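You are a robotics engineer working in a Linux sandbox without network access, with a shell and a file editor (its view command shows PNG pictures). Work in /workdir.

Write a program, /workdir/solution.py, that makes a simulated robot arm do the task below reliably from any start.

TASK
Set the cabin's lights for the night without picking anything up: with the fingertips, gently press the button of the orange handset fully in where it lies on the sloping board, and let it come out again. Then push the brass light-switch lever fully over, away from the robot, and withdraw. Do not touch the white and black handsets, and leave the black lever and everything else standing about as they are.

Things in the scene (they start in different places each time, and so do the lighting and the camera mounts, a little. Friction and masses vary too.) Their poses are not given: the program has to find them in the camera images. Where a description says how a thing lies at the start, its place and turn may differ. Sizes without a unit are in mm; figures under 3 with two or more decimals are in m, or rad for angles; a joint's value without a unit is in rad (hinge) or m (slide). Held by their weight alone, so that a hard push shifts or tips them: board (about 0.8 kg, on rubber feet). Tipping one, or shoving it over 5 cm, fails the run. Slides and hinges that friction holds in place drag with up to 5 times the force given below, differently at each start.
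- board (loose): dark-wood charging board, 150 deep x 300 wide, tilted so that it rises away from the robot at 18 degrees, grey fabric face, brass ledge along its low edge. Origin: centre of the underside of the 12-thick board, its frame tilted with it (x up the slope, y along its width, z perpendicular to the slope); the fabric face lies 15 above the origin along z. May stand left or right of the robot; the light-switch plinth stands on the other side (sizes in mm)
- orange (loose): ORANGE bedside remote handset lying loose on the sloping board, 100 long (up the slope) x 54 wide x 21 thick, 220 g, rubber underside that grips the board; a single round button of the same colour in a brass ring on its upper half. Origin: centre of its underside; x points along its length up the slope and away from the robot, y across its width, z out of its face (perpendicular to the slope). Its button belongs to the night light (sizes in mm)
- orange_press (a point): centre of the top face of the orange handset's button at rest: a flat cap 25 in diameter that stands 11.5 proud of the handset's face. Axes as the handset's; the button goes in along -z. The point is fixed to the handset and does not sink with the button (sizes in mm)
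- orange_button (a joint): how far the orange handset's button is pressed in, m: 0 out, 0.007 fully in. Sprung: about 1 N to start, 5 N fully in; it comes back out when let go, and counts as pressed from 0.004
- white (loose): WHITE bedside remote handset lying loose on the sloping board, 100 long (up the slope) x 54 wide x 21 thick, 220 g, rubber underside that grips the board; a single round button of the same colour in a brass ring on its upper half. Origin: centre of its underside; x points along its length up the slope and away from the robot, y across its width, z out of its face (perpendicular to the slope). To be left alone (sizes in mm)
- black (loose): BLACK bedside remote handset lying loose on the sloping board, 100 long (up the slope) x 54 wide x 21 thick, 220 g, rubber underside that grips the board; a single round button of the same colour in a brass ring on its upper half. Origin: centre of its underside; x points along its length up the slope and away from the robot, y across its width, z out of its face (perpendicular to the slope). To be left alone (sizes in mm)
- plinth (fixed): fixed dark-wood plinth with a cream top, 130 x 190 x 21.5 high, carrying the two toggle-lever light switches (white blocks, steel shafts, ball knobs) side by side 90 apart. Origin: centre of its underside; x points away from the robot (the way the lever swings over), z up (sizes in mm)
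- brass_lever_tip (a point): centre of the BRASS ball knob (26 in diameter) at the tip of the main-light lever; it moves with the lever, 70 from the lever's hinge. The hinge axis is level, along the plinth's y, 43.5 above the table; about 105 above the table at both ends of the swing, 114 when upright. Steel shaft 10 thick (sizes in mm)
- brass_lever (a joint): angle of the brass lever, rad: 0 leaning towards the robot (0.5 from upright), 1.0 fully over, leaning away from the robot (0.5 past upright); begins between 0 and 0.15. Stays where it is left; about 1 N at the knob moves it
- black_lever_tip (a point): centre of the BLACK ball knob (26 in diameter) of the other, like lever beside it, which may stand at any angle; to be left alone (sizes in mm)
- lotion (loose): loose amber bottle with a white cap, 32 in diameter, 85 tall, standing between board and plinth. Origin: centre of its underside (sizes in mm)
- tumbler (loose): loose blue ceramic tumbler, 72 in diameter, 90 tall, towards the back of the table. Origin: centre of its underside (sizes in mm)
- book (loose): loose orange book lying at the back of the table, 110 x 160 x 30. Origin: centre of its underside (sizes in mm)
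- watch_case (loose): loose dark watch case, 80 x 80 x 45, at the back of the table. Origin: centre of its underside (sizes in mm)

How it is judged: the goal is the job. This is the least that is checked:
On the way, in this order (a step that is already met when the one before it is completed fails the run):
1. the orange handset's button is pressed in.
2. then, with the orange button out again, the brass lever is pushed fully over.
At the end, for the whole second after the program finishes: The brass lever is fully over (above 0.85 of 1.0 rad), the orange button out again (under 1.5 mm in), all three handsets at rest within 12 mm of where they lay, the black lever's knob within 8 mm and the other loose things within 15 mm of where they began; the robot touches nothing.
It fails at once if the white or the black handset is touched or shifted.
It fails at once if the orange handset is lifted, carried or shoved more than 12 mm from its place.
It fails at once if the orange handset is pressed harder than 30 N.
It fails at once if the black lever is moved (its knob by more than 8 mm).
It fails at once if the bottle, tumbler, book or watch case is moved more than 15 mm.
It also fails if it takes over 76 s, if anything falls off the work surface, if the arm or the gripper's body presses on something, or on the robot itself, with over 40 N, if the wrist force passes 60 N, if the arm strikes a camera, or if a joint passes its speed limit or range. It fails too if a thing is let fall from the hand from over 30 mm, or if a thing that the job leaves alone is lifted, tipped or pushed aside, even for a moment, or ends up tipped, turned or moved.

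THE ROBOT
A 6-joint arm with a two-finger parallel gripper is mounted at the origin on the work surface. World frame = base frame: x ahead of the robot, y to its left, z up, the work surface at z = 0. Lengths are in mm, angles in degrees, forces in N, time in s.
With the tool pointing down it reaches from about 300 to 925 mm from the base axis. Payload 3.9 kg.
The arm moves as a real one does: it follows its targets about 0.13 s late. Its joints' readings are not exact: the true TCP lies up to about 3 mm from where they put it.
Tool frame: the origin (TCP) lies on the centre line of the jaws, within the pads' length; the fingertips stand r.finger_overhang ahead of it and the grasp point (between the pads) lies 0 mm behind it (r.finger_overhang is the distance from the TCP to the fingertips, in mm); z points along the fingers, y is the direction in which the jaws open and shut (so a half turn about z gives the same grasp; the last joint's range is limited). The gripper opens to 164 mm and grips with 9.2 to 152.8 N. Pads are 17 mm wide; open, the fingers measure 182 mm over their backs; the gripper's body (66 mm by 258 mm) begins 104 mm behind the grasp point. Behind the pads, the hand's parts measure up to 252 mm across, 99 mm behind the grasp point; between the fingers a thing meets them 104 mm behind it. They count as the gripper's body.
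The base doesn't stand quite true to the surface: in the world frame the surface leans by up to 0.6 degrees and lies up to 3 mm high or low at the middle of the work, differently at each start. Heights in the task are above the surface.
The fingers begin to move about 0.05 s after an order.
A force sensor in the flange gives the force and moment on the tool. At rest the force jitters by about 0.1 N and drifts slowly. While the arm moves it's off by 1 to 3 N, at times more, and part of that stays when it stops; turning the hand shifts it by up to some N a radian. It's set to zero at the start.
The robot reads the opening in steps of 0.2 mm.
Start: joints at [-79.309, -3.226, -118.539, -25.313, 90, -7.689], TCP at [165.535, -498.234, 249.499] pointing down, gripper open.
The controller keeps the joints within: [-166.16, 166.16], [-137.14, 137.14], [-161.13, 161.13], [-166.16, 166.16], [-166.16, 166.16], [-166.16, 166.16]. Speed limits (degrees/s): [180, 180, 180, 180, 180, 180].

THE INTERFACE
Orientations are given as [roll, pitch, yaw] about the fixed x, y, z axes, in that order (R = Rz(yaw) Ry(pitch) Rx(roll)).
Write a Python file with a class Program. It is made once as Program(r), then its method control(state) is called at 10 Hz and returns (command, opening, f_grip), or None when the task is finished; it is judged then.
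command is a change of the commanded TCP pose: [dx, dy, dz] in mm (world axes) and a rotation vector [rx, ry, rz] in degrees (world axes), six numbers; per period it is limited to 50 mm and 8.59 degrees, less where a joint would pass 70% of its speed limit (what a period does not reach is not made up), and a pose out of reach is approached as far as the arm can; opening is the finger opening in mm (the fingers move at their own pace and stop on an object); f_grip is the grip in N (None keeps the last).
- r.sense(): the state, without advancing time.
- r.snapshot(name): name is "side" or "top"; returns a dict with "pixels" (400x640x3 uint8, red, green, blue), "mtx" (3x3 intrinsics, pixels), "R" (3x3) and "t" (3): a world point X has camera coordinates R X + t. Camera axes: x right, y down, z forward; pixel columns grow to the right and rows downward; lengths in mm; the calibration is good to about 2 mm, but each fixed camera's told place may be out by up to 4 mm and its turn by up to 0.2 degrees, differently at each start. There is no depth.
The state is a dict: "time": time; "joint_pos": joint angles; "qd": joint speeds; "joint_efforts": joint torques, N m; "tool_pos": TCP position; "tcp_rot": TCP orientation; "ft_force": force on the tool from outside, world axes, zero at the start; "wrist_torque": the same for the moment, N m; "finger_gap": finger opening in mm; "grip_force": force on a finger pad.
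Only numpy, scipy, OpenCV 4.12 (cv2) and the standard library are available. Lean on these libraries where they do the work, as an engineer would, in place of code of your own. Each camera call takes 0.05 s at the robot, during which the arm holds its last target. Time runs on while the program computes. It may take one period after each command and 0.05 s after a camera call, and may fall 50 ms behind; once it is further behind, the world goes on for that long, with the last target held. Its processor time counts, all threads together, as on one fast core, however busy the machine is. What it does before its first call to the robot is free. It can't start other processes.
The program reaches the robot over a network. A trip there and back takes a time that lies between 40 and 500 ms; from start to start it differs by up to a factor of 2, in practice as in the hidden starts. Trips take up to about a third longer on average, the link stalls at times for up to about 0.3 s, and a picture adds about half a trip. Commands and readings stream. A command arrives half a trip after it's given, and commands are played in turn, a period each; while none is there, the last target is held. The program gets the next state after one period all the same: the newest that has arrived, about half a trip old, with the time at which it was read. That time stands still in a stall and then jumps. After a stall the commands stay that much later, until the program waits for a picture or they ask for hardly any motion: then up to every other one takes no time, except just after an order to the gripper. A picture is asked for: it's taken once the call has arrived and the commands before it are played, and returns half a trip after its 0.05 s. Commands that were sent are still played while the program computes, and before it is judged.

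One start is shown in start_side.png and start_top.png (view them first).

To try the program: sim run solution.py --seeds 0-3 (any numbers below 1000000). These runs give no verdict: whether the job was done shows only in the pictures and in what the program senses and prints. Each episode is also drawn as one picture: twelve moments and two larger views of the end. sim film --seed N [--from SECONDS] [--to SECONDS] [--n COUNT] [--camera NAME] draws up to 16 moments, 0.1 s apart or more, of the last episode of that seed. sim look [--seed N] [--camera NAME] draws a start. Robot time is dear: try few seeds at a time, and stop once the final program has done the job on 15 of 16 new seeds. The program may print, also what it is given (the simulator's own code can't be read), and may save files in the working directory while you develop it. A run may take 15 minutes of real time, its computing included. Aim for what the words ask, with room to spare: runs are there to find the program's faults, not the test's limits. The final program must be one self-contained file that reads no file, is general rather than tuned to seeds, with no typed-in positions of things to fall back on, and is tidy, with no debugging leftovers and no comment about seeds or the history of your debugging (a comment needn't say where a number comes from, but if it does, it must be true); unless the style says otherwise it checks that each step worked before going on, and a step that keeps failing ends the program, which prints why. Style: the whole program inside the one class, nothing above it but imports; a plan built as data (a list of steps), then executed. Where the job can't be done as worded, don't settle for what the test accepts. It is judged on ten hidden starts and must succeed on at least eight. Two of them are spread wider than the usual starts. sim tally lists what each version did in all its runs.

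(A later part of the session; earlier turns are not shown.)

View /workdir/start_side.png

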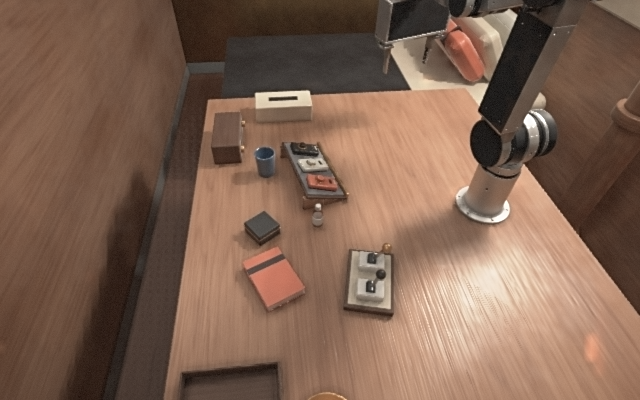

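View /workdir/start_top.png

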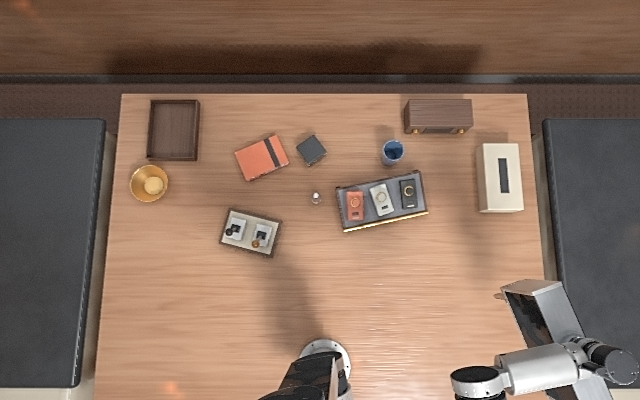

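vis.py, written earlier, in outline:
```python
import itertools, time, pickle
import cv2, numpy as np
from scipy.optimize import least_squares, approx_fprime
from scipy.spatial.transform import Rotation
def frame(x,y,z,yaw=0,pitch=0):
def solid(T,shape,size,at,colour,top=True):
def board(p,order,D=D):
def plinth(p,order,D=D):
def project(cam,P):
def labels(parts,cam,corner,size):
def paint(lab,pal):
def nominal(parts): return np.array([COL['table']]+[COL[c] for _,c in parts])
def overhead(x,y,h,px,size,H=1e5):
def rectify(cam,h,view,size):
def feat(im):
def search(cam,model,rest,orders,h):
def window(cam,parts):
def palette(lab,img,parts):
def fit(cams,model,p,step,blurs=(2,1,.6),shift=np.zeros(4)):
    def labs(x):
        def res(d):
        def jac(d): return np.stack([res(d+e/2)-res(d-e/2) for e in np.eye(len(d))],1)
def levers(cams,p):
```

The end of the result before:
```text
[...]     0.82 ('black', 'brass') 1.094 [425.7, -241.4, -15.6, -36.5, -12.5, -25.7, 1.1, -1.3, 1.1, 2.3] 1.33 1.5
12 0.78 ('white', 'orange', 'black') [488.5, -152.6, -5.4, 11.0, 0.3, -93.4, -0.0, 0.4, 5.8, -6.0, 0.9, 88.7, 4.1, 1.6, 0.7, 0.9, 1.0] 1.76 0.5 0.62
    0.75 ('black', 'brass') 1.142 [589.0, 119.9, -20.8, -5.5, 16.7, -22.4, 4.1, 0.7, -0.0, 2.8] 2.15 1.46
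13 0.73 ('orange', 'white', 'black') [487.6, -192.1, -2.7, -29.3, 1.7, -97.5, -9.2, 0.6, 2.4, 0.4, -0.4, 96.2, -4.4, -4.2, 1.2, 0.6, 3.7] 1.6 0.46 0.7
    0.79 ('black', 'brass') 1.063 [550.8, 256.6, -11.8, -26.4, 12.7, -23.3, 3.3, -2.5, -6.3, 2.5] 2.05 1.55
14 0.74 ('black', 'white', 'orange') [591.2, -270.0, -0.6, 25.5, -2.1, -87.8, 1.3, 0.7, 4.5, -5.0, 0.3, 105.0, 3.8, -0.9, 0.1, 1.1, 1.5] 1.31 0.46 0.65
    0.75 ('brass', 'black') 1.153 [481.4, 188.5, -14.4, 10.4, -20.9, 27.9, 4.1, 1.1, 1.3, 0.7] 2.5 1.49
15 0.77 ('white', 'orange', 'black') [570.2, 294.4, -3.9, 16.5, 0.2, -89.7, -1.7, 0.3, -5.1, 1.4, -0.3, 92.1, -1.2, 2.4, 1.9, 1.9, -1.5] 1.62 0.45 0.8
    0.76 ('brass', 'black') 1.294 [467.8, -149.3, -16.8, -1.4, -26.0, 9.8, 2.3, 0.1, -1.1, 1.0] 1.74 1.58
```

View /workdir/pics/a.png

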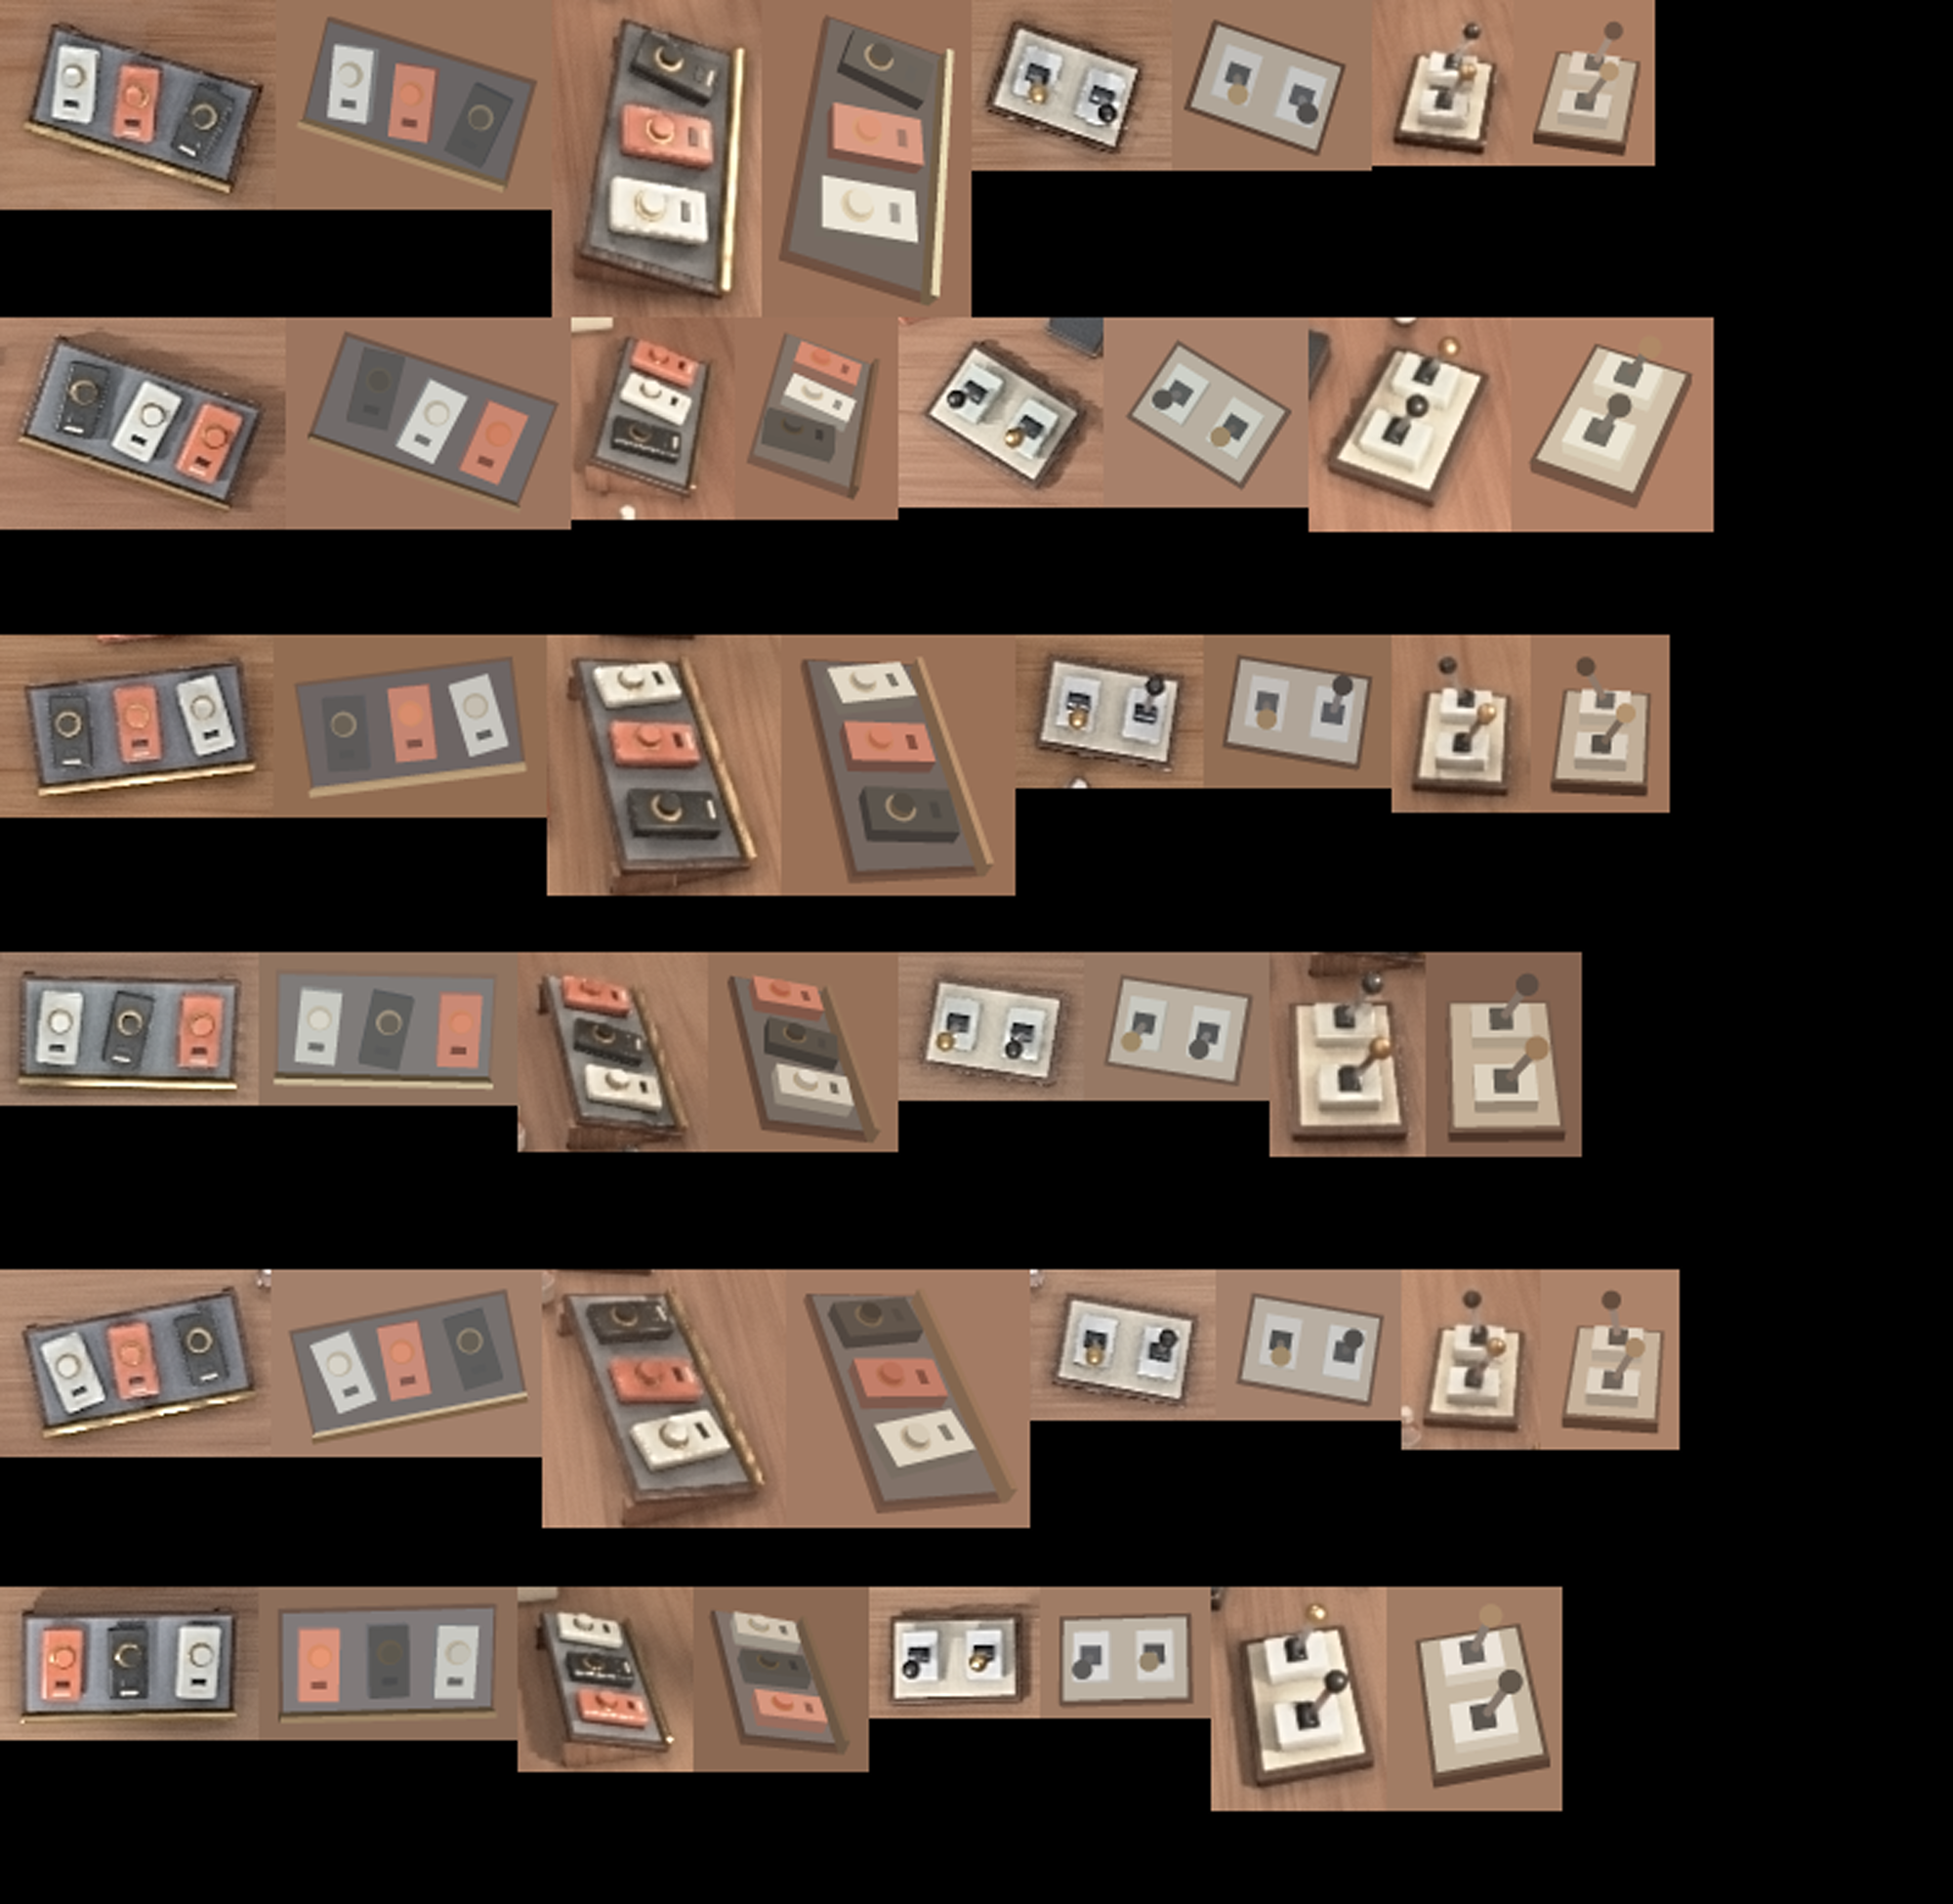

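```bash
cd /workdir; cat > dims.py <<'E'
from vis import *
import vis
cv2.setNumThreads(1)
R=pickle.load(open('data/fits.pkl','rb'))
def fit2(cams,model,p,step,blurs=(2,1,.7,.7)):
    wins=[window(c,model(p)) for c in cams]
    x=np.r_[p,0,0];step=np.r_[step,1.5,1.5]
    def labs(x):
        parts=model(x[:-2])
        c=dict(cams[1]);c['t']=c['t']+c['R'][:,:2]@x[-2:]
        return [labels(parts,c,w[0],w[1]) for c,w in zip((cams[0],c),wins)]
    for blur in blurs:
        L=labs(x)
        pals=[palette(l,w[2],model(x[:-2])) for l,w in zip(L,wins)]
        masks=[cv2.dilate(l[::S,::S],np.ones((7,7)))>0 for l in L]
        def res(d):
            y=x+d*step
            r=np.concatenate([cv2.GaussianBlur(paint(l,pal)-w[2],(0,0),blur)[m].ravel() for l,pal,w,m in zip(labs(y),pals,wins,masks)])/15
            return r/(1+r*r/4)**.25
        def jac(d): return np.stack([res(d+e/2)-res(d-e/2) for e in np.eye(len(d))],1)
        d=np.zeros(len(x))
        for it in range(4):
            J=jac(d);r=res(d)
            dd=-np.linalg.solve(J.T@J+1*np.eye(len(d)),J.T@r); d+=dd
            if np.abs(dd).max()<.2:break
        x=x+d*step
    return x
kb=['fx','fy','lx','lw','lh','btn','ring','disp'];kp=['cx','cy','kx','ky','kz','hx','hy','hz']
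A=[];B=[]
np.set_printoptions(linewidth=200,suppress=True,precision=1)
for k,(x,order,y,o2) in enumerate(R):
    d=pickle.load(open('data/g%02d.pkl'%k,'rb'));cams=[d['top'][0],d['side'][0]]
    a=fit2(cams,lambda p:board([p[0],p[1],0,*p[2:12]],order,{**D,**dict(zip(kb,p[12:]))}),np.r_[x[:2],x[3:13],[D[q] for q in kb]],[1.5,1.5,1]+[1.5,1.5,2]*3+[2]*8)
    b=fit2(cams,lambda p:plinth([p[0],p[1],0,*p[2:5]],o2,{**D,**dict(zip(kp,p[5:]))}),np.r_[y[:2],y[3:6],[D[q] for q in kp]],[1.5,1.5,1,2,2]+[2]*8)
    print(k,a[:3],a[12:],b);A.append(a);B.append(b)
print(kb,np.median(A,0)[12:],np.std(A,0)[12:]);print(kp,np.median(B,0)[5:],np.std(B,0)[5:])
E
OMP_NUM_THREADS=1 OPENBLAS_NUM_THREADS=1 python3 dims.py
```

```text
0 [505.1 273.  -16.4] [128.1 282.6 -83.5  -6.1  26.2  11.8  35.1 -40.5  -1.7  -0.5] [ 417.9 -233.2  -18.3  -20.4  -25.1  110.7  171.3   69.3   55.8   43.7   21.7   27.4   64.1    0.5    1. ]
1 [ 481.6 -266.8  -17.9] [127.1 283.4 -82.2  12.   37.3  11.8  20.3 -25.9   2.4  -2.3] [570.6 157.4 -31.3 -21.4 -20.2 109.5 171.4  83.3  81.8  23.5  20.   25.5  60.    2.1  -2.5]
2 [566.4 188.7   6.8] [124.4 252.8 -74.7   8.   26.5  10.9  34.9 -27.6   2.1   4.3] [ 530.6 -136.7  -10.    23.   -27.   110.7  170.4   94.3   53.9   44.    22.4   27.4   54.9    2.3    3.8]
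3 [ 424.1 -105.7   -0.3] [122.1 234.2 -76.6   7.1  27.6  10.4  35.6 -28.    3.5   8.4] [480.5 172.3  -7.8 -23.4 -25.7 110.7 170.4  90.5  51.5  44.8  22.6  25.9  57.5   3.4   5.6]
4 [506.4 194.4   9.4] [128.2 237.4 -72.8  -6.   30.3  22.4  50.9 -27.    1.4   1. ] [ 515.2 -137.   -11.7    8.8  -23.8  110.4  170.4   71.1   53.4   45.4   21.5   28.9   64.5    1.8   -1.9]
5 [ 482.3 -274.6    1. ] [125.7 279.5 -80.1   1.3  19.1  11.7  35.8 -26.1   4.6   3.7] [631.3 197.2   1.2 -21.  -27.3 109.6 171.4  67.9  30.1  96.8  22.9  24.7  58.4   2.5  -0.2]
6 [605.6 132.6 -24.5] [125.1 209.2 -70.3   8.3  79.9  12.3  35.2 -25.6  -1.1  -0.4] [ 653.  -289.8  -19.5  -22.8  -10.5  111.   169.8   85.4   55.3   50.3   19.2   30.7   57.3   -1.3    2.5]
7 [ 562.8 -222.7   15.8] [ 126.   280.5 -135.5  117.5   35.1   12.    34.2  -26.1    4.3    4.1] [481.1 181.8  -9.7 -24.2 -13.4 110.9 170.5  70.3  51.8  46.   23.2  28.5  58.    2.3   0.6]
8 [393.8 264.   12.8] [116.3 261.9 -79.2   6.4  22.3  10.6  38.7 -27.    1.    0.4] [ 576.3 -279.1   -1.2  -19.7  -27.1  110.5  171.9   71.5   54.3   46.3   21.8   28.3   57.7    0.    -4.1]
9 [ 579.1 -294.7  -23.1] [122.3 284.1 -91.4  19.1  15.3  12.3  36.6 -25.4  -0.8  12.2] [573.3 275.8   3.9 -23.    7.  109.8 170.9  76.6  27.   95.6  22.9  25.7  54.2  -2.3   5.9]
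10 [610.9 298.2  10. ] [124.6 254.5 -75.4   7.9  28.3  12.5  40.4 -26.    4.8   2.1] [ 487.2 -165.4   18.7  -25.4  -12.4  109.8  170.4   72.8   52.9   42.8   21.7   25.4   58.9    5.9    0.9]
11 [462.1 120.9  -9.2] [126.1 277.2 -81.8   4.5   8.3  12.1  35.6 -26.9  10.1   3.9] [ 420.4 -234.4  -36.1  -12.3  -24.9  110.7  169.6   71.4   53.    46.7   22.    27.9   52.8   11.6    1.1]
12 [ 513.3 -158.3   10.6] [  79.7  313.4 -151.9   95.6   26.7   13.5   17.6  -26.2    0.2   -6.5] [586.3 131.9  -6.1  17.6 -21.7 110.  172.3  70.9  59.4  41.5  21.9  24.8  59.7   2.3  -4.9]
13 [ 490.3 -205.6  -29.4] [124.2 282.8 -87.6  14.7  32.1  13.1  55.9 -42.8  -4.9  -2.4] [539.5 265.1 -26.8  14.3 -22.1 110.5 170.2  94.3  51.   47.   22.1 -24.   60.4  -5.8  -4.3]
14 [ 604.9 -273.8   24.5] [ 98.8 316.9 -62.6 -13.1  21.2  11.8  34.3 -27.2   3.8  -7.2] [483.5 199.4  10.7 -20.4  27.2 110.8 172.1  59.4  34.6  96.3  21.6  27.2  53.3   4.5  -3.6]
15 [589.6 305.2  16.2] [ 93.1 283.6 -71.1 -16.7  63.7   3.6  43.6 -43.8   0.8  -2.5] [ 466.4 -139.5   -1.1  -25.4   10.2  110.3  170.2   68.2   60.1   41.5   21.3   26.7   55.6    0.6    4.6]
['fx', 'fy', 'lx', 'lw', 'lh', 'btn', 'ring', 'disp'] [124.5 280.  -79.6   7.5  27.1  11.9  35.6 -27.    1.8   0.7] [14.  27.2 23.  35.6 17.1  3.4  9.   6.3  3.3  4.9]
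['cx', 'cy', 'kx', 'ky', 'kz', 'hx', 'hy', 'hz'] [110.5 170.5  71.5  53.2  45.7  21.8  26.9  57.8   2.2   0.8] [ 0.5  0.8 10.  12.4 21.4  1.  12.5  3.3  3.7  3.5]
```

```bash
cd /workdir; cat > solution.py <<'E'
import itertools

import cv2
import numpy as np
from scipy.spatial.transform import Rotation


class Program:
    """Press the orange handset's button, then push the brass lever over.

    The board and the plinth are found by drawing simple solid models of them and fitting
    the drawings to both cameras. Both contacts are made by feel. Units: mm, degrees, N, s.
    """

    class Failed(Exception):
        """A step did not have its effect."""

    PERIOD = 0.1
    TRIES = 2
    GAP, GRIP = 8.0, 20.0           # the nearly shut fingers act as one broad tip
    PAD_WIDTH = 17.0
    CRUISE_Z = 230.0                # TCP height that clears everything on the table

    SLOPE = 18.0
    BOARD_Z = 28.0                  # height of the board's origin
    BUTTON = (12.0, 0.0, 32.5)      # centre of the cap, in the handset's frame
    STROKE, SPRING_OUT, SPRING_IN = 7.0, 1.0, 5.0
    STANDOFF = 14.0                 # the feeling starts this far above the cap
    PRESS_FORCE = 8.0

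    LEVER_Y = (-45.0, 45.0)
    HINGE_Z, LEVER_LENGTH, KNOB_RADIUS = 43.5, 70.0, 13.0
    SWING = np.degrees(0.5)         # to either side of upright
    RUN_UP = 14.0                   # room left between the fingers and the knob
    STOP_FORCE = 12.0

    FINE = 4                        # drawings are supersampled by this factor
    COLOURS = dict(table=(172, 125, 98), wood=(62, 45, 38), fabric=(118, 116, 122),
                   brass=(205, 165, 95), orange=(228, 125, 95), white=(215, 213, 205),
                   black=(68, 66, 64), cream=(200, 190, 168), steel=(150, 145, 140))

    def __init__(self, r):
        cv2.setNumThreads(1)
        self.r = r
        self.shapes = self.unit_shapes()
        self.state = r.sense()
        self.pos, self.rot = self.measured_pose()       # the commanded pose
        self.home = self.measured_pose()
        self.zero = np.zeros(3)
        self.runner = self.execute(self.plan())

    def control(self, state):
        self.state = state
        command = next(self.runner, None)
        return None if command is None else (command, self.GAP, self.GRIP)

    # ------------------------------------------------------------------ the plan

    def plan(self):
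        """Each step: its name, its actions, and the actions that precede another try."""
        return [
            ("find the button and the lever", [self.survey], []),
            ("press the orange button",
             [self.go_to_button, self.press_button, self.release_button],
             [self.withdraw, self.survey]),
            ("push the brass lever over",
             [self.go_to_lever, self.push_lever, self.withdraw, self.confirm_lever],
             [self.withdraw, self.survey]),
        ]

    def execute(self, plan):
        for name, actions, recovery in plan:
            for attempt in range(self.TRIES):
                try:
                    for action in (recovery if attempt else []) + actions:
                        yield from action()
                    break
                except self.Failed as why:
                    print(f"Could not {name}: {why}.")
            else:
                print(f"Giving up after {self.TRIES} tries.")
                try:
                    yield from self.withdraw()
                except self.Failed as why:
                    print(f"Could not withdraw: {why}.")
                return
        print("Done: button pressed and out again, brass lever over.")

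    def require(self, condition, why):
        if not condition:
            raise self.Failed(why)

    # ------------------------------------------------------------------ actions

    def survey(self):
        cameras = self.pictures()
        self.button = self.find_button(cameras)
        self.hinge, self.lever_angle = self.find_lever(cameras)
        yield from self.wait(0.2)

    def go_to_button(self):
        normal = self.button[:3, 2]
        rot = self.tool_facing(self.button)
        start = self.button[:3, 3] + normal * (self.STANDOFF + self.r.finger_overhang)
        yield from self.travel(start + normal * 60, rot)
        yield from self.move(start, rot, speed=80)
        yield from self.settle()
        yield from self.tare()

    def press_button(self):
        """Feel down until the spring has been pushed through its stroke and the button bottoms."""
        inward, start = -self.button[:3, 2], self.pos.copy()
        rate = (self.SPRING_IN - self.SPRING_OUT) / self.STROKE
        depth, tops = 0.0, []
        self.retreat = start
        for _ in range(200):
            reached, force = self.along(start, inward)
            if force > self.PRESS_FORCE:
                break
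            if 2 < force < 4.5:
                tops.append(reached - (force - self.SPRING_OUT) / rate)
            # Never command further ahead of the last reading than the spring can take up.
            lead = np.clip((self.SPRING_IN - force) / rate, 0, 3) + 0.6
            depth = max(depth, min(depth + 0.6, reached + lead))
            self.require(depth < 2 * self.STANDOFF + self.STROKE, "nothing was felt")
            yield self.command(start + inward * depth, self.rot)
        else:
            raise self.Failed("the button never bottomed")
        yield from self.wait(0.5)
        self.require(tops, "the fingers met something that is not sprung")
        self.cap = start + inward * np.median(tops)
        stroke = self.along(self.cap, inward)[0]
        print(f"Button: in by {stroke:.1f} mm at {self.along(self.cap, inward)[1]:.1f} N.")
        self.require(stroke > self.STROKE - 1.5, f"it went in by only {stroke:.1f} mm")

    def release_button(self):
        """The button is out if its spring still bears on the fingers near the top of the stroke."""
        inward = -self.button[:3, 2]
        yield from self.move(self.cap + inward * 1.2, self.rot, speed=10)
        yield from self.settle()
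        bearing = yield from self.mean_force()
        yield from self.move(self.cap - inward * 4, self.rot, speed=10)
        yield from self.settle()
        free = yield from self.mean_force()
        spring = (free - bearing) @ inward
        print(f"Button: follows the fingers out with {spring:.1f} N.")
        self.require(spring > 0.4, "the button did not come out again")
        yield from self.move(self.cap - inward * 50, self.rot, speed=100)

    def go_to_lever(self):
        rot = self.tool_facing(self.hinge)
        start = self.lever_path(self.knob_x(self.lever_angle) - self.RUN_UP)
        yield from self.travel(start + [0, 0, 70], rot)
        yield from self.move(start, rot, speed=70)
        yield from self.settle()
        yield from self.tare()

    def push_lever(self):
        """Lead the knob through its arc, creeping at the end until the lever meets its stop."""
        ahead, origin = self.hinge[:3, 0], self.lever_path(0)
        end = self.knob_x(self.SWING)
        x = (self.pos - origin) @ ahead
        for _ in range(250):
            reached, force = self.along(origin, ahead)
            if force > self.STOP_FORCE:
                break
            lead = np.clip(end - 8 - reached, 1.5, 10)
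            x = max(x, min(x + 2.5, reached + lead))
            self.require(x < end + 20, "the lever's stop was not felt")
            yield self.command(self.lever_path(x), self.rot)
        else:
            raise self.Failed("the fingers stalled")
        print(f"Lever: stopped {reached - end:+.1f} mm from the expected end at {force:.1f} N.")
        yield from self.move(self.pos - ahead * 12, self.rot, speed=40)
        self.require(reached > end - 12, "the lever stopped short")

    def withdraw(self):
        back = -self.rot.as_matrix()[:, 2]
        yield from self.move(self.pos + back * max(self.CRUISE_Z - self.pos[2], 0), self.rot, speed=150)
        yield from self.travel(*self.home)
        yield from self.settle()

    def confirm_lever(self):
        _, angle = self.find_lever(self.pictures())
        seen = np.radians(angle + self.SWING)
        print(f"Lever: seen at {seen:.2f} rad.")
        self.require(seen > 0.88, f"it stands at only {seen:.2f} rad")
        yield from self.wait(0.1)

    def knob_x(self, angle):
        return self.LEVER_LENGTH * np.sin(np.radians(angle))

    def lever_path(self, x):
        """TCP position at which the fingers' edges touch the knob when it is x past the hinge.

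        In the first half the fingers rise with the ball's rolling surface, so that friction
        does not hold the lever back.
        """
        end = self.knob_x(self.SWING)
        knob_z = np.sqrt(self.LEVER_LENGTH ** 2 - np.clip(x, -end, end) ** 2)
        tip_z = knob_z - np.interp(x, (-end, 0, end), (14, 10, 11))
        tcp = (x - self.KNOB_RADIUS - self.PAD_WIDTH / 2, 0, tip_z + self.r.finger_overhang, 1)
        return (self.hinge @ tcp)[:3]

    # ------------------------------------------------------------------ motion and feel

    def measured_pose(self):
        return (np.array(self.state["tool_pos"], float),
                Rotation.from_euler("xyz", self.state["tcp_rot"], degrees=True))

    @staticmethod
    def tool_facing(frame):
        """Fingers along the frame's -z, jaws along its y."""
        return Rotation.from_matrix(frame[:3, :3] @ np.diag([1, -1, -1]))

    def along(self, origin, direction):
        """How far the TCP is along a direction, and the force that resists it."""
        return ((self.state["tool_pos"] - origin) @ direction,
                (self.zero - self.state["ft_force"]) @ direction)

    def command(self, pos, rot):
        change = np.r_[pos - self.pos, (rot * self.rot.inv()).as_rotvec(degrees=True)]
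        self.pos, self.rot = np.array(pos), rot
        return change

    def wait(self, seconds):
        for _ in range(round(seconds / self.PERIOD)):
            yield np.zeros(6)

    def follow(self, path, rot, seconds):
        """Run along path(0..1) while turning to rot, easing in and out."""
        start, turn = self.rot, (rot * self.rot.inv()).as_rotvec()
        periods = int(np.ceil(max(seconds, np.degrees(np.linalg.norm(turn)) / 45) / self.PERIOD))
        for i in range(1, periods + 1):
            share = (1 - np.cos(np.pi * i / periods)) / 2
            yield self.command(path(share), Rotation.from_rotvec(turn * share) * start)

    def move(self, goal, rot, speed):
        start = self.pos.copy()
        yield from self.follow(lambda s: start + (goal - start) * s, rot,
                               np.linalg.norm(goal - start) / speed)

    def travel(self, goal, rot):
        """Rise to the cruising height, swing round the base, and come down on the goal."""
        top = max(self.CRUISE_Z, self.pos[2], goal[2])
        yield from self.move(np.r_[self.pos[:2], top], self.rot, speed=150)
        a, b = (complex(*p[:2]) for p in (self.pos, goal))

        def spiral(share):
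            point = a * (b / a) ** share
            return np.array([point.real, point.imag, top])

        length = abs(np.log(b / a)) * max(abs(a), abs(b))
        yield from self.follow(spiral, rot, length / 270)
        yield from self.move(goal, rot, speed=150)

    def settle(self):
        """Wait until the readings show the arm at rest on its target."""
        still = 0
        for _ in range(30):
            yield np.zeros(6)
            pos, rot = self.measured_pose()
            there = (np.linalg.norm(pos - self.pos) < 1
                     and np.degrees((rot * self.rot.inv()).magnitude()) < 1)
            still = still + 1 if there and np.abs(self.state["qd"]).max() < 0.5 else 0
            if still == 2:
                return
        self.pos, self.rot = pos, rot
        raise self.Failed("the arm did not reach its target")

    def mean_force(self):
        readings = []
        for _ in range(3):
            yield np.zeros(6)
            readings.append(self.state["ft_force"])
        return np.mean(readings, axis=0)

    def tare(self):
        self.zero = yield from self.mean_force()

    # ------------------------------------------------------------------ finding things

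    def pictures(self):
        return [self.r.snapshot(name) for name in ("top", "side")]

    def find_button(self, cameras):
        """The frame of the orange button's cap."""
        slots = [0, -92, 0, 0, 0, 0, 0, 92, 0]
        orders = list(itertools.permutations(("orange", "white", "black")))
        guess, order = self.search(cameras[0], "board", self.board_model, slots, orders, height=50)
        pose, _ = self.fit(cameras, lambda p: self.board_model(p, order), guess,
                           [1.5, 1.5, 1] + [1.5, 1.5, 2] * 3)
        handset = self.board_frames(pose)[1][order.index("orange")]
        return handset @ self.frame(*self.BUTTON)

    def find_lever(self, cameras):
        """The frame of the brass lever's hinge, and the lever's angle from upright."""
        guess, _ = self.search(cameras[0], "plinth", self.plinth_model, [], [()], height=25)
        pose, aligned = self.fit(cameras, lambda p: self.plinth_model(p, ()), guess, [1.5, 1.5, 1])
        _, angles, order = min(self.scan_levers(aligned, pose, order)
                               for order in itertools.permutations(("brass", "black")))
        pose, _ = self.fit(aligned, lambda p: self.plinth_model(p, order), np.r_[pose, angles],
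                           [1.5, 1.5, 1, 2, 2], blurs=(1, 0.7))
        brass = order.index("brass")
        hinge = self.frame(pose[0], pose[1], 0, pose[2]) @ self.frame(0, self.LEVER_Y[brass], self.HINGE_Z)
        return hinge, pose[3 + brass]

    def search(self, camera, name, model, rest, orders, height):
        """Rough pose of a model: template matching in a plan view of the table ahead of the robot."""
        scale, size = 5, (280, 150)
        view = self.plan_camera(575, height, scale, size)
        to_view, to_camera = (c["mtx"] @ np.c_[c["R"][:, :2], c["R"][:, 2] * height + c["t"]]
                              for c in (view, camera))
        table = self.lab(cv2.warpPerspective(camera["pixels"], to_view @ np.linalg.inv(to_camera), size))
        matches = []
        for order, yaw in itertools.product(orders, range(-64, 65, 8)):
            parts = model([0, 0, yaw, *rest], order)
            half = (np.abs(self.vertices(parts)).max(axis=0)[1::-1] / scale).astype(int) + 2
            box = 2 * half + 1
            labels = self.draw(parts, self.plan_camera(0, height, scale, box), 0, box)
            template = self.lab(self.paint(labels, self.nominal_colours(parts)))
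            _, score, _, corner = cv2.minMaxLoc(cv2.matchTemplate(table, template, cv2.TM_CCOEFF_NORMED))
            point = np.linalg.solve(to_view, np.r_[corner + half, 1])
            matches.append((score, [*point[:2] / point[2], yaw, *rest], order))
        score, pose, order = max(matches)
        self.require(score > 0.5, f"the {name} was not seen")
        return np.array(pose), order

    def scan_levers(self, cameras, pose, order):
        """Best rough lever angles for one assignment of the knobs' colours, and its misfit."""
        extremes = [part for angle in (-self.SWING, self.SWING)
                    for part in self.plinth_model([*pose, angle, angle], order)]
        windows = [self.window(camera, extremes) for camera in cameras]

        def misfit(angles):
            parts = self.plinth_model([*pose, *angles], order)
            total = 0
            for camera, (corner, size, image) in zip(cameras, windows):
                drawing = self.paint(self.draw(parts, camera, corner, size), self.nominal_colours(parts))
                total += np.sum(cv2.GaussianBlur(self.lab(drawing) - self.lab(image), (0, 0), 1) ** 2)
            return total

        grid = np.linspace(-self.SWING, self.SWING, 9)
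        first = min(grid, key=lambda angle: misfit((angle, 0)))
        second = min(grid, key=lambda angle: misfit((first, angle)))
        return misfit((first, second)), (first, second), order

    def fit(self, cameras, model, guess, steps, blurs=(2, 1, 0.7)):
        """Refine a model's parameters by robust Gauss-Newton steps on the pictures.

        Each face takes its colour from the picture, which makes the fit indifferent to the
        lighting. The cameras' calibrations disagree a little, so the fit also shifts them
        level and in opposite directions: the pose comes out as the mean of their two opinions.
        Returns the parameters and the shifted cameras.
        """
        windows = [self.window(camera, model(guess)) for camera in cameras]
        x, steps = np.r_[guess, 0, 0], np.r_[steps, 1.5, 1.5]

        def shifted(x):
            return [{**camera, "t": camera["t"] + sign * camera["R"][:, :2] @ x[-2:]}
                    for camera, sign in zip(cameras, (-1, 1))]

        def drawings(x):
            parts = model(x[:-2])
            return [self.draw(parts, camera, corner, size)
                    for camera, (corner, size, _) in zip(shifted(x), windows)]

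        def residual(x, views, blur):
            error = np.concatenate([
                cv2.GaussianBlur(self.paint(labels, colours) - image, (0, 0), blur)[mask].ravel()
                for labels, (image, colours, mask) in zip(drawings(x), views)]) / 15
            return error / (1 + error ** 2 / 4) ** 0.25

        for blur in blurs:
            views = [(image, self.seen_colours(model(x[:-2]), labels, image),
                      cv2.dilate(labels[::self.FINE, ::self.FINE], np.ones((7, 7))) > 0)
                     for labels, (_, _, image) in zip(drawings(x), windows)]
            for _ in range(4):
                jacobian = np.stack([residual(x + d, views, blur) - residual(x - d, views, blur)
                                     for d in np.diag(steps / 2)], axis=1)
                change = np.linalg.lstsq(jacobian, -residual(x, views, blur), rcond=1e-3)[0]
                x = x + np.clip(change, -4, 4) * steps
                if np.abs(change).max() < 0.2:
                    break
        self.require(np.linalg.norm(x[-2:]) < 12, "the two cameras disagree")
        return x[:-2], shifted(x)

    # ------------------------------------------------------------------ solid models
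    # A model is a list of (vertices, colour) of convex parts, in the order they are drawn.
    # Sizes that the task does not give were measured from camera pictures.

    def board_frames(self, p):
        board = self.frame(p[0], p[1], self.BOARD_Z, p[2], -self.SLOPE)
        return board, [board @ self.frame(x, y, 15, yaw) for x, y, yaw in np.reshape(p[3:], (3, 3))]

    def board_model(self, p, order):
        """p: x, y, yaw of the board, then x, y, yaw on it of each handset named in order."""
        board, handsets = self.board_frames(p)
        parts = (self.solid(board, "box", (150, 300, 12), (0, 0, 0), "wood")
                 + self.solid(board, "box", (128, 282, 0), (0, 0, 15), "fabric")
                 + self.solid(board, "box", (8, 300, 27), (-77, 0, 0), "brass"))
        for handset, colour in zip(handsets, order):
            parts += (self.solid(handset, "box", (100, 54, 21), (0, 0, 0), colour)
                      + self.solid(handset, "box", (10, 20, 0), (-27, 0, 21), "black")
                      + self.solid(handset, "drum", (35, 35, 0), (self.BUTTON[0], 0, 23), "brass")
                      + self.solid(handset, "drum", (25, 25, 9.5), (self.BUTTON[0], 0, 23), colour))
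        return parts

    def plinth_model(self, p, order):
        """p: x, y, yaw of the plinth, then the angle from upright of each lever named in order."""
        plinth = self.frame(p[0], p[1], 0, p[2])
        parts = (self.solid(plinth, "box", (130, 190, 20), (0, 0, 0), "wood")
                 + self.solid(plinth, "box", (110, 170, 0), (0, 0, 21.5), "cream"))
        for y in self.LEVER_Y:
            parts += (self.solid(plinth, "box", (70, 52, 23), (0, y, 21.5), "white")
                      + self.solid(plinth, "box", (22, 27, 12), (0, y, 44.5), "black"))
        for y, colour, angle in zip(self.LEVER_Y, order, p[3:]):
            lever = plinth @ self.frame(0, y, self.HINGE_Z, 0, angle)
            parts += (self.solid(lever, "drum", (10, 10, 48), (0, 0, 12), "steel")
                      + self.solid(lever, "ball", 2 * self.KNOB_RADIUS, (0, 0, self.LEVER_LENGTH), colour))
        return parts

    @staticmethod
    def unit_shapes():
        """Vertices of a unit box, drum and ball; every second one of box and drum is on top."""
        turns = np.linspace(0, 2 * np.pi, 16, endpoint=False)
        return dict(
            box=np.array(list(itertools.product((-0.5, 0.5), (-0.5, 0.5), (0, 1)))),
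            drum=np.array([(np.cos(a) / 2, np.sin(a) / 2, z) for a in turns for z in (0, 1)]),
            ball=np.array([(np.cos(a) * np.sin(b), np.sin(a) * np.sin(b), np.cos(b))
                           for a in turns for b in turns[:9]]) / 2)

    def solid(self, frame, shape, size, at, colour):
        """A solid's outline and, as it is lit differently, its top face if it has one."""
        points = (self.shapes[shape] * size + at) @ frame[:3, :3].T + frame[:3, 3]
        has_top = shape != "ball" and size[2] > 0
        return [(points, colour)] + [(points[1::2], colour)] * has_top

    @staticmethod
    def frame(x, y, z, yaw=0, pitch=0):
        frame = np.eye(4)
        frame[:3, :3] = Rotation.from_euler("ZY", (yaw, pitch), degrees=True).as_matrix()
        frame[:3, 3] = x, y, z
        return frame

    @staticmethod
    def vertices(parts):
        return np.vstack([points for points, _ in parts])

    # ------------------------------------------------------------------ drawing

    @staticmethod
    def plan_camera(x, z, scale, size):
        """A very distant camera that looks straight down on (x, 0, z), at scale mm a pixel."""
        distance, turn = 1e5, np.array([[0, -1, 0], [-1, 0, 0], [0, 0, -1.0]])
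        focal, (u, v) = distance / scale, (np.array(size) - 1) / 2
        return dict(R=turn, t=-turn @ (x, 0, z + distance),
                    mtx=np.array([[focal, 0, u], [0, focal, v], [0, 0, 1]]))

    @staticmethod
    def project(camera, points):
        image = (points @ camera["R"].T + camera["t"]) @ camera["mtx"].T
        return image[:, :2] / image[:, 2:]

    def window(self, camera, parts):
        """Corner, size and pixels of the part of a picture that holds a model."""
        pixels, outline = camera["pixels"], self.project(camera, self.vertices(parts))
        low, high = np.clip([outline.min(axis=0) - 7, outline.max(axis=0) + 8],
                            0, pixels.shape[1::-1]).astype(int)
        self.require((high - low).min() > 15, "a thing lies outside a camera's view")
        return low, high - low, pixels[low[1]:high[1], low[0]:high[0]].astype(np.float32)

    def draw(self, parts, camera, corner, size):
        """Supersampled picture of the parts' numbers, with 0 for the table."""
        labels = np.zeros((size[1] * self.FINE, size[0] * self.FINE), np.uint8)
        for number, (points, _) in enumerate(parts, 1):
            outline = (self.project(camera, points) - corner + 0.5) * self.FINE - 0.5
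            hull = cv2.convexHull(np.round(outline * 16).astype(np.int32))
            cv2.fillConvexPoly(labels, hull, number, shift=4)
        return labels

    def paint(self, labels, colours):
        table = np.zeros((256, 1, 3), np.uint8)
        table[:len(colours), 0] = colours
        return cv2.resize(cv2.applyColorMap(labels, table), None, fx=1 / self.FINE, fy=1 / self.FINE,
                          interpolation=cv2.INTER_AREA).astype(np.float32)

    def nominal_colours(self, parts):
        return np.array([self.COLOURS["table"]] + [self.COLOURS[colour] for _, colour in parts])

    def seen_colours(self, parts, labels, image):
        """Mean colour of each part in the picture, drawn to the nominal one if it is barely seen."""
        fine = cv2.resize(image, None, fx=self.FINE, fy=self.FINE).reshape(-1, 3)
        labels, count, prior = labels.ravel(), len(parts) + 1, 3 * self.FINE ** 2
        sums = np.stack([np.bincount(labels, channel, count) for channel in fine.T], axis=1)
        areas = np.bincount(labels, minlength=count)[:, None]
        return (sums + prior * self.nominal_colours(parts)) / (areas + prior)

    @staticmethod
    def lab(image):
        """Lab colours, with hue weighted above lightness."""
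        return cv2.cvtColor(image.astype(np.float32) / 255, cv2.COLOR_RGB2Lab) * np.float32((1, 2, 2))
E
cat > off.py <<'E'
import pickle,time,numpy as np,cv2,glob
from solution import Program
np.set_printoptions(precision=1,suppress=True)
class R:
    finger_overhang=11
    def sense(s): return dict(tool_pos=[0,0,0],tcp_rot=[0,0,0])
P=Program(R())
if __name__=='__main__':
  tiles=[]
  for k in range(16):
    d=pickle.load(open('data/g%02d.pkl'%k,'rb'));cams=[d['top'][0],d['side'][0]]
    t=time.time();b=P.find_button(cams);h,a=P.find_lever(cams)
    yaw=lambda T:np.degrees(np.arctan2(-T[0,1],T[1,1])).round(1)
    print(k,b[:3,3],yaw(b),h[:3,3],yaw(h),round(np.radians(a)+.5,2),round(time.time()-t,1))
    knob=(h@P.frame(0,0,0,0,a)@[0,0,70,1])[:3]
    row=[]
    for p in (b[:3,3],knob):
        for c in cams:
            uv=P.project(c,p[None])[0]
            im=cv2.resize(cv2.getRectSubPix(c['pixels'],(31,31),tuple(uv)),None,fx=7,fy=7,interpolation=cv2.INTER_CUBIC)
            cv2.drawMarker(im,(108,108),(0,255,0),0,12);row.append(im)
    tiles.append(np.hstack(row))
  cv2.imwrite('pics/a.png',np.hstack([np.vstack(tiles[:8]),np.vstack(tiles[8:])])[...,::-1])
E
OPENBLAS_NUM_THREADS=1 python3 off.py
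```

View /workdir/pics/a.png

```text
0 [505.5 274.2  77.6] -8.9 [ 432.4 -189.9   43.5] -18.3 0.06 1.4
1 [ 456.4 -348.6   77.6] -20.3 [548.6 118.3  43.5] -31.4 0.12 1.2
2 [569.8 175.   77.7] 5.8 [539.7 -90.3  43.5] -10.1 0.03 1.2
3 [ 422.7 -217.5   77.4] -1.4 [488.3 219.8  43.5] -7.8 0.05 1.1
4 [510.  181.5  78.8] 8.3 [525.2 -93.8  43.5] -11.7 0.09 1.2
5 [ 481.1 -177.5   77.3] 0.4 [633.6 152.5  43.5] 1.4 0.13 1.2
6 [589.4 103.6  77.5] -34.6 [ 637.5 -331.6   43.5] -19.3 0.1 1.4
7 [ 592.4 -313.7   78.2] 10.8 [474.7 137.8  43.5] -9.8 0.07 1.2
8 [391.  256.5  77.5] 7.1 [ 577.3 -236.    43.5] -1.2 0.03 1.2
9 [ 580.4 -284.6   78.4] -32.3 [575.2 234.1  43.5] 3.9 0.1 1.3
10 [614.3 289.   79.7] 11.7 [ 504.6 -207.5   43.5] 18.7 0.06 1.3
11 [482.7 217.3  77.5] -5.4 [ 452.5 -197.6   43.5] -36.1 0.07 1.2
12 [ 487.5 -145.1   77.2] 4.9 [592.2 174.6  43.5] -6.0 0.12 1.2
13 [ 439.2 -291.9   77.7] -36.8 [556.6 302.9  43.5] -26.6 0.12 1.3
14 [ 544.9 -180.7   77.1] 29.6 [493.9 153.8  43.5] 10.7 0.14 1.3
15 [574.6 295.   76.9] 17.8 [ 465.8 -181.8   43.5] -1.2 0.06 1.3
```

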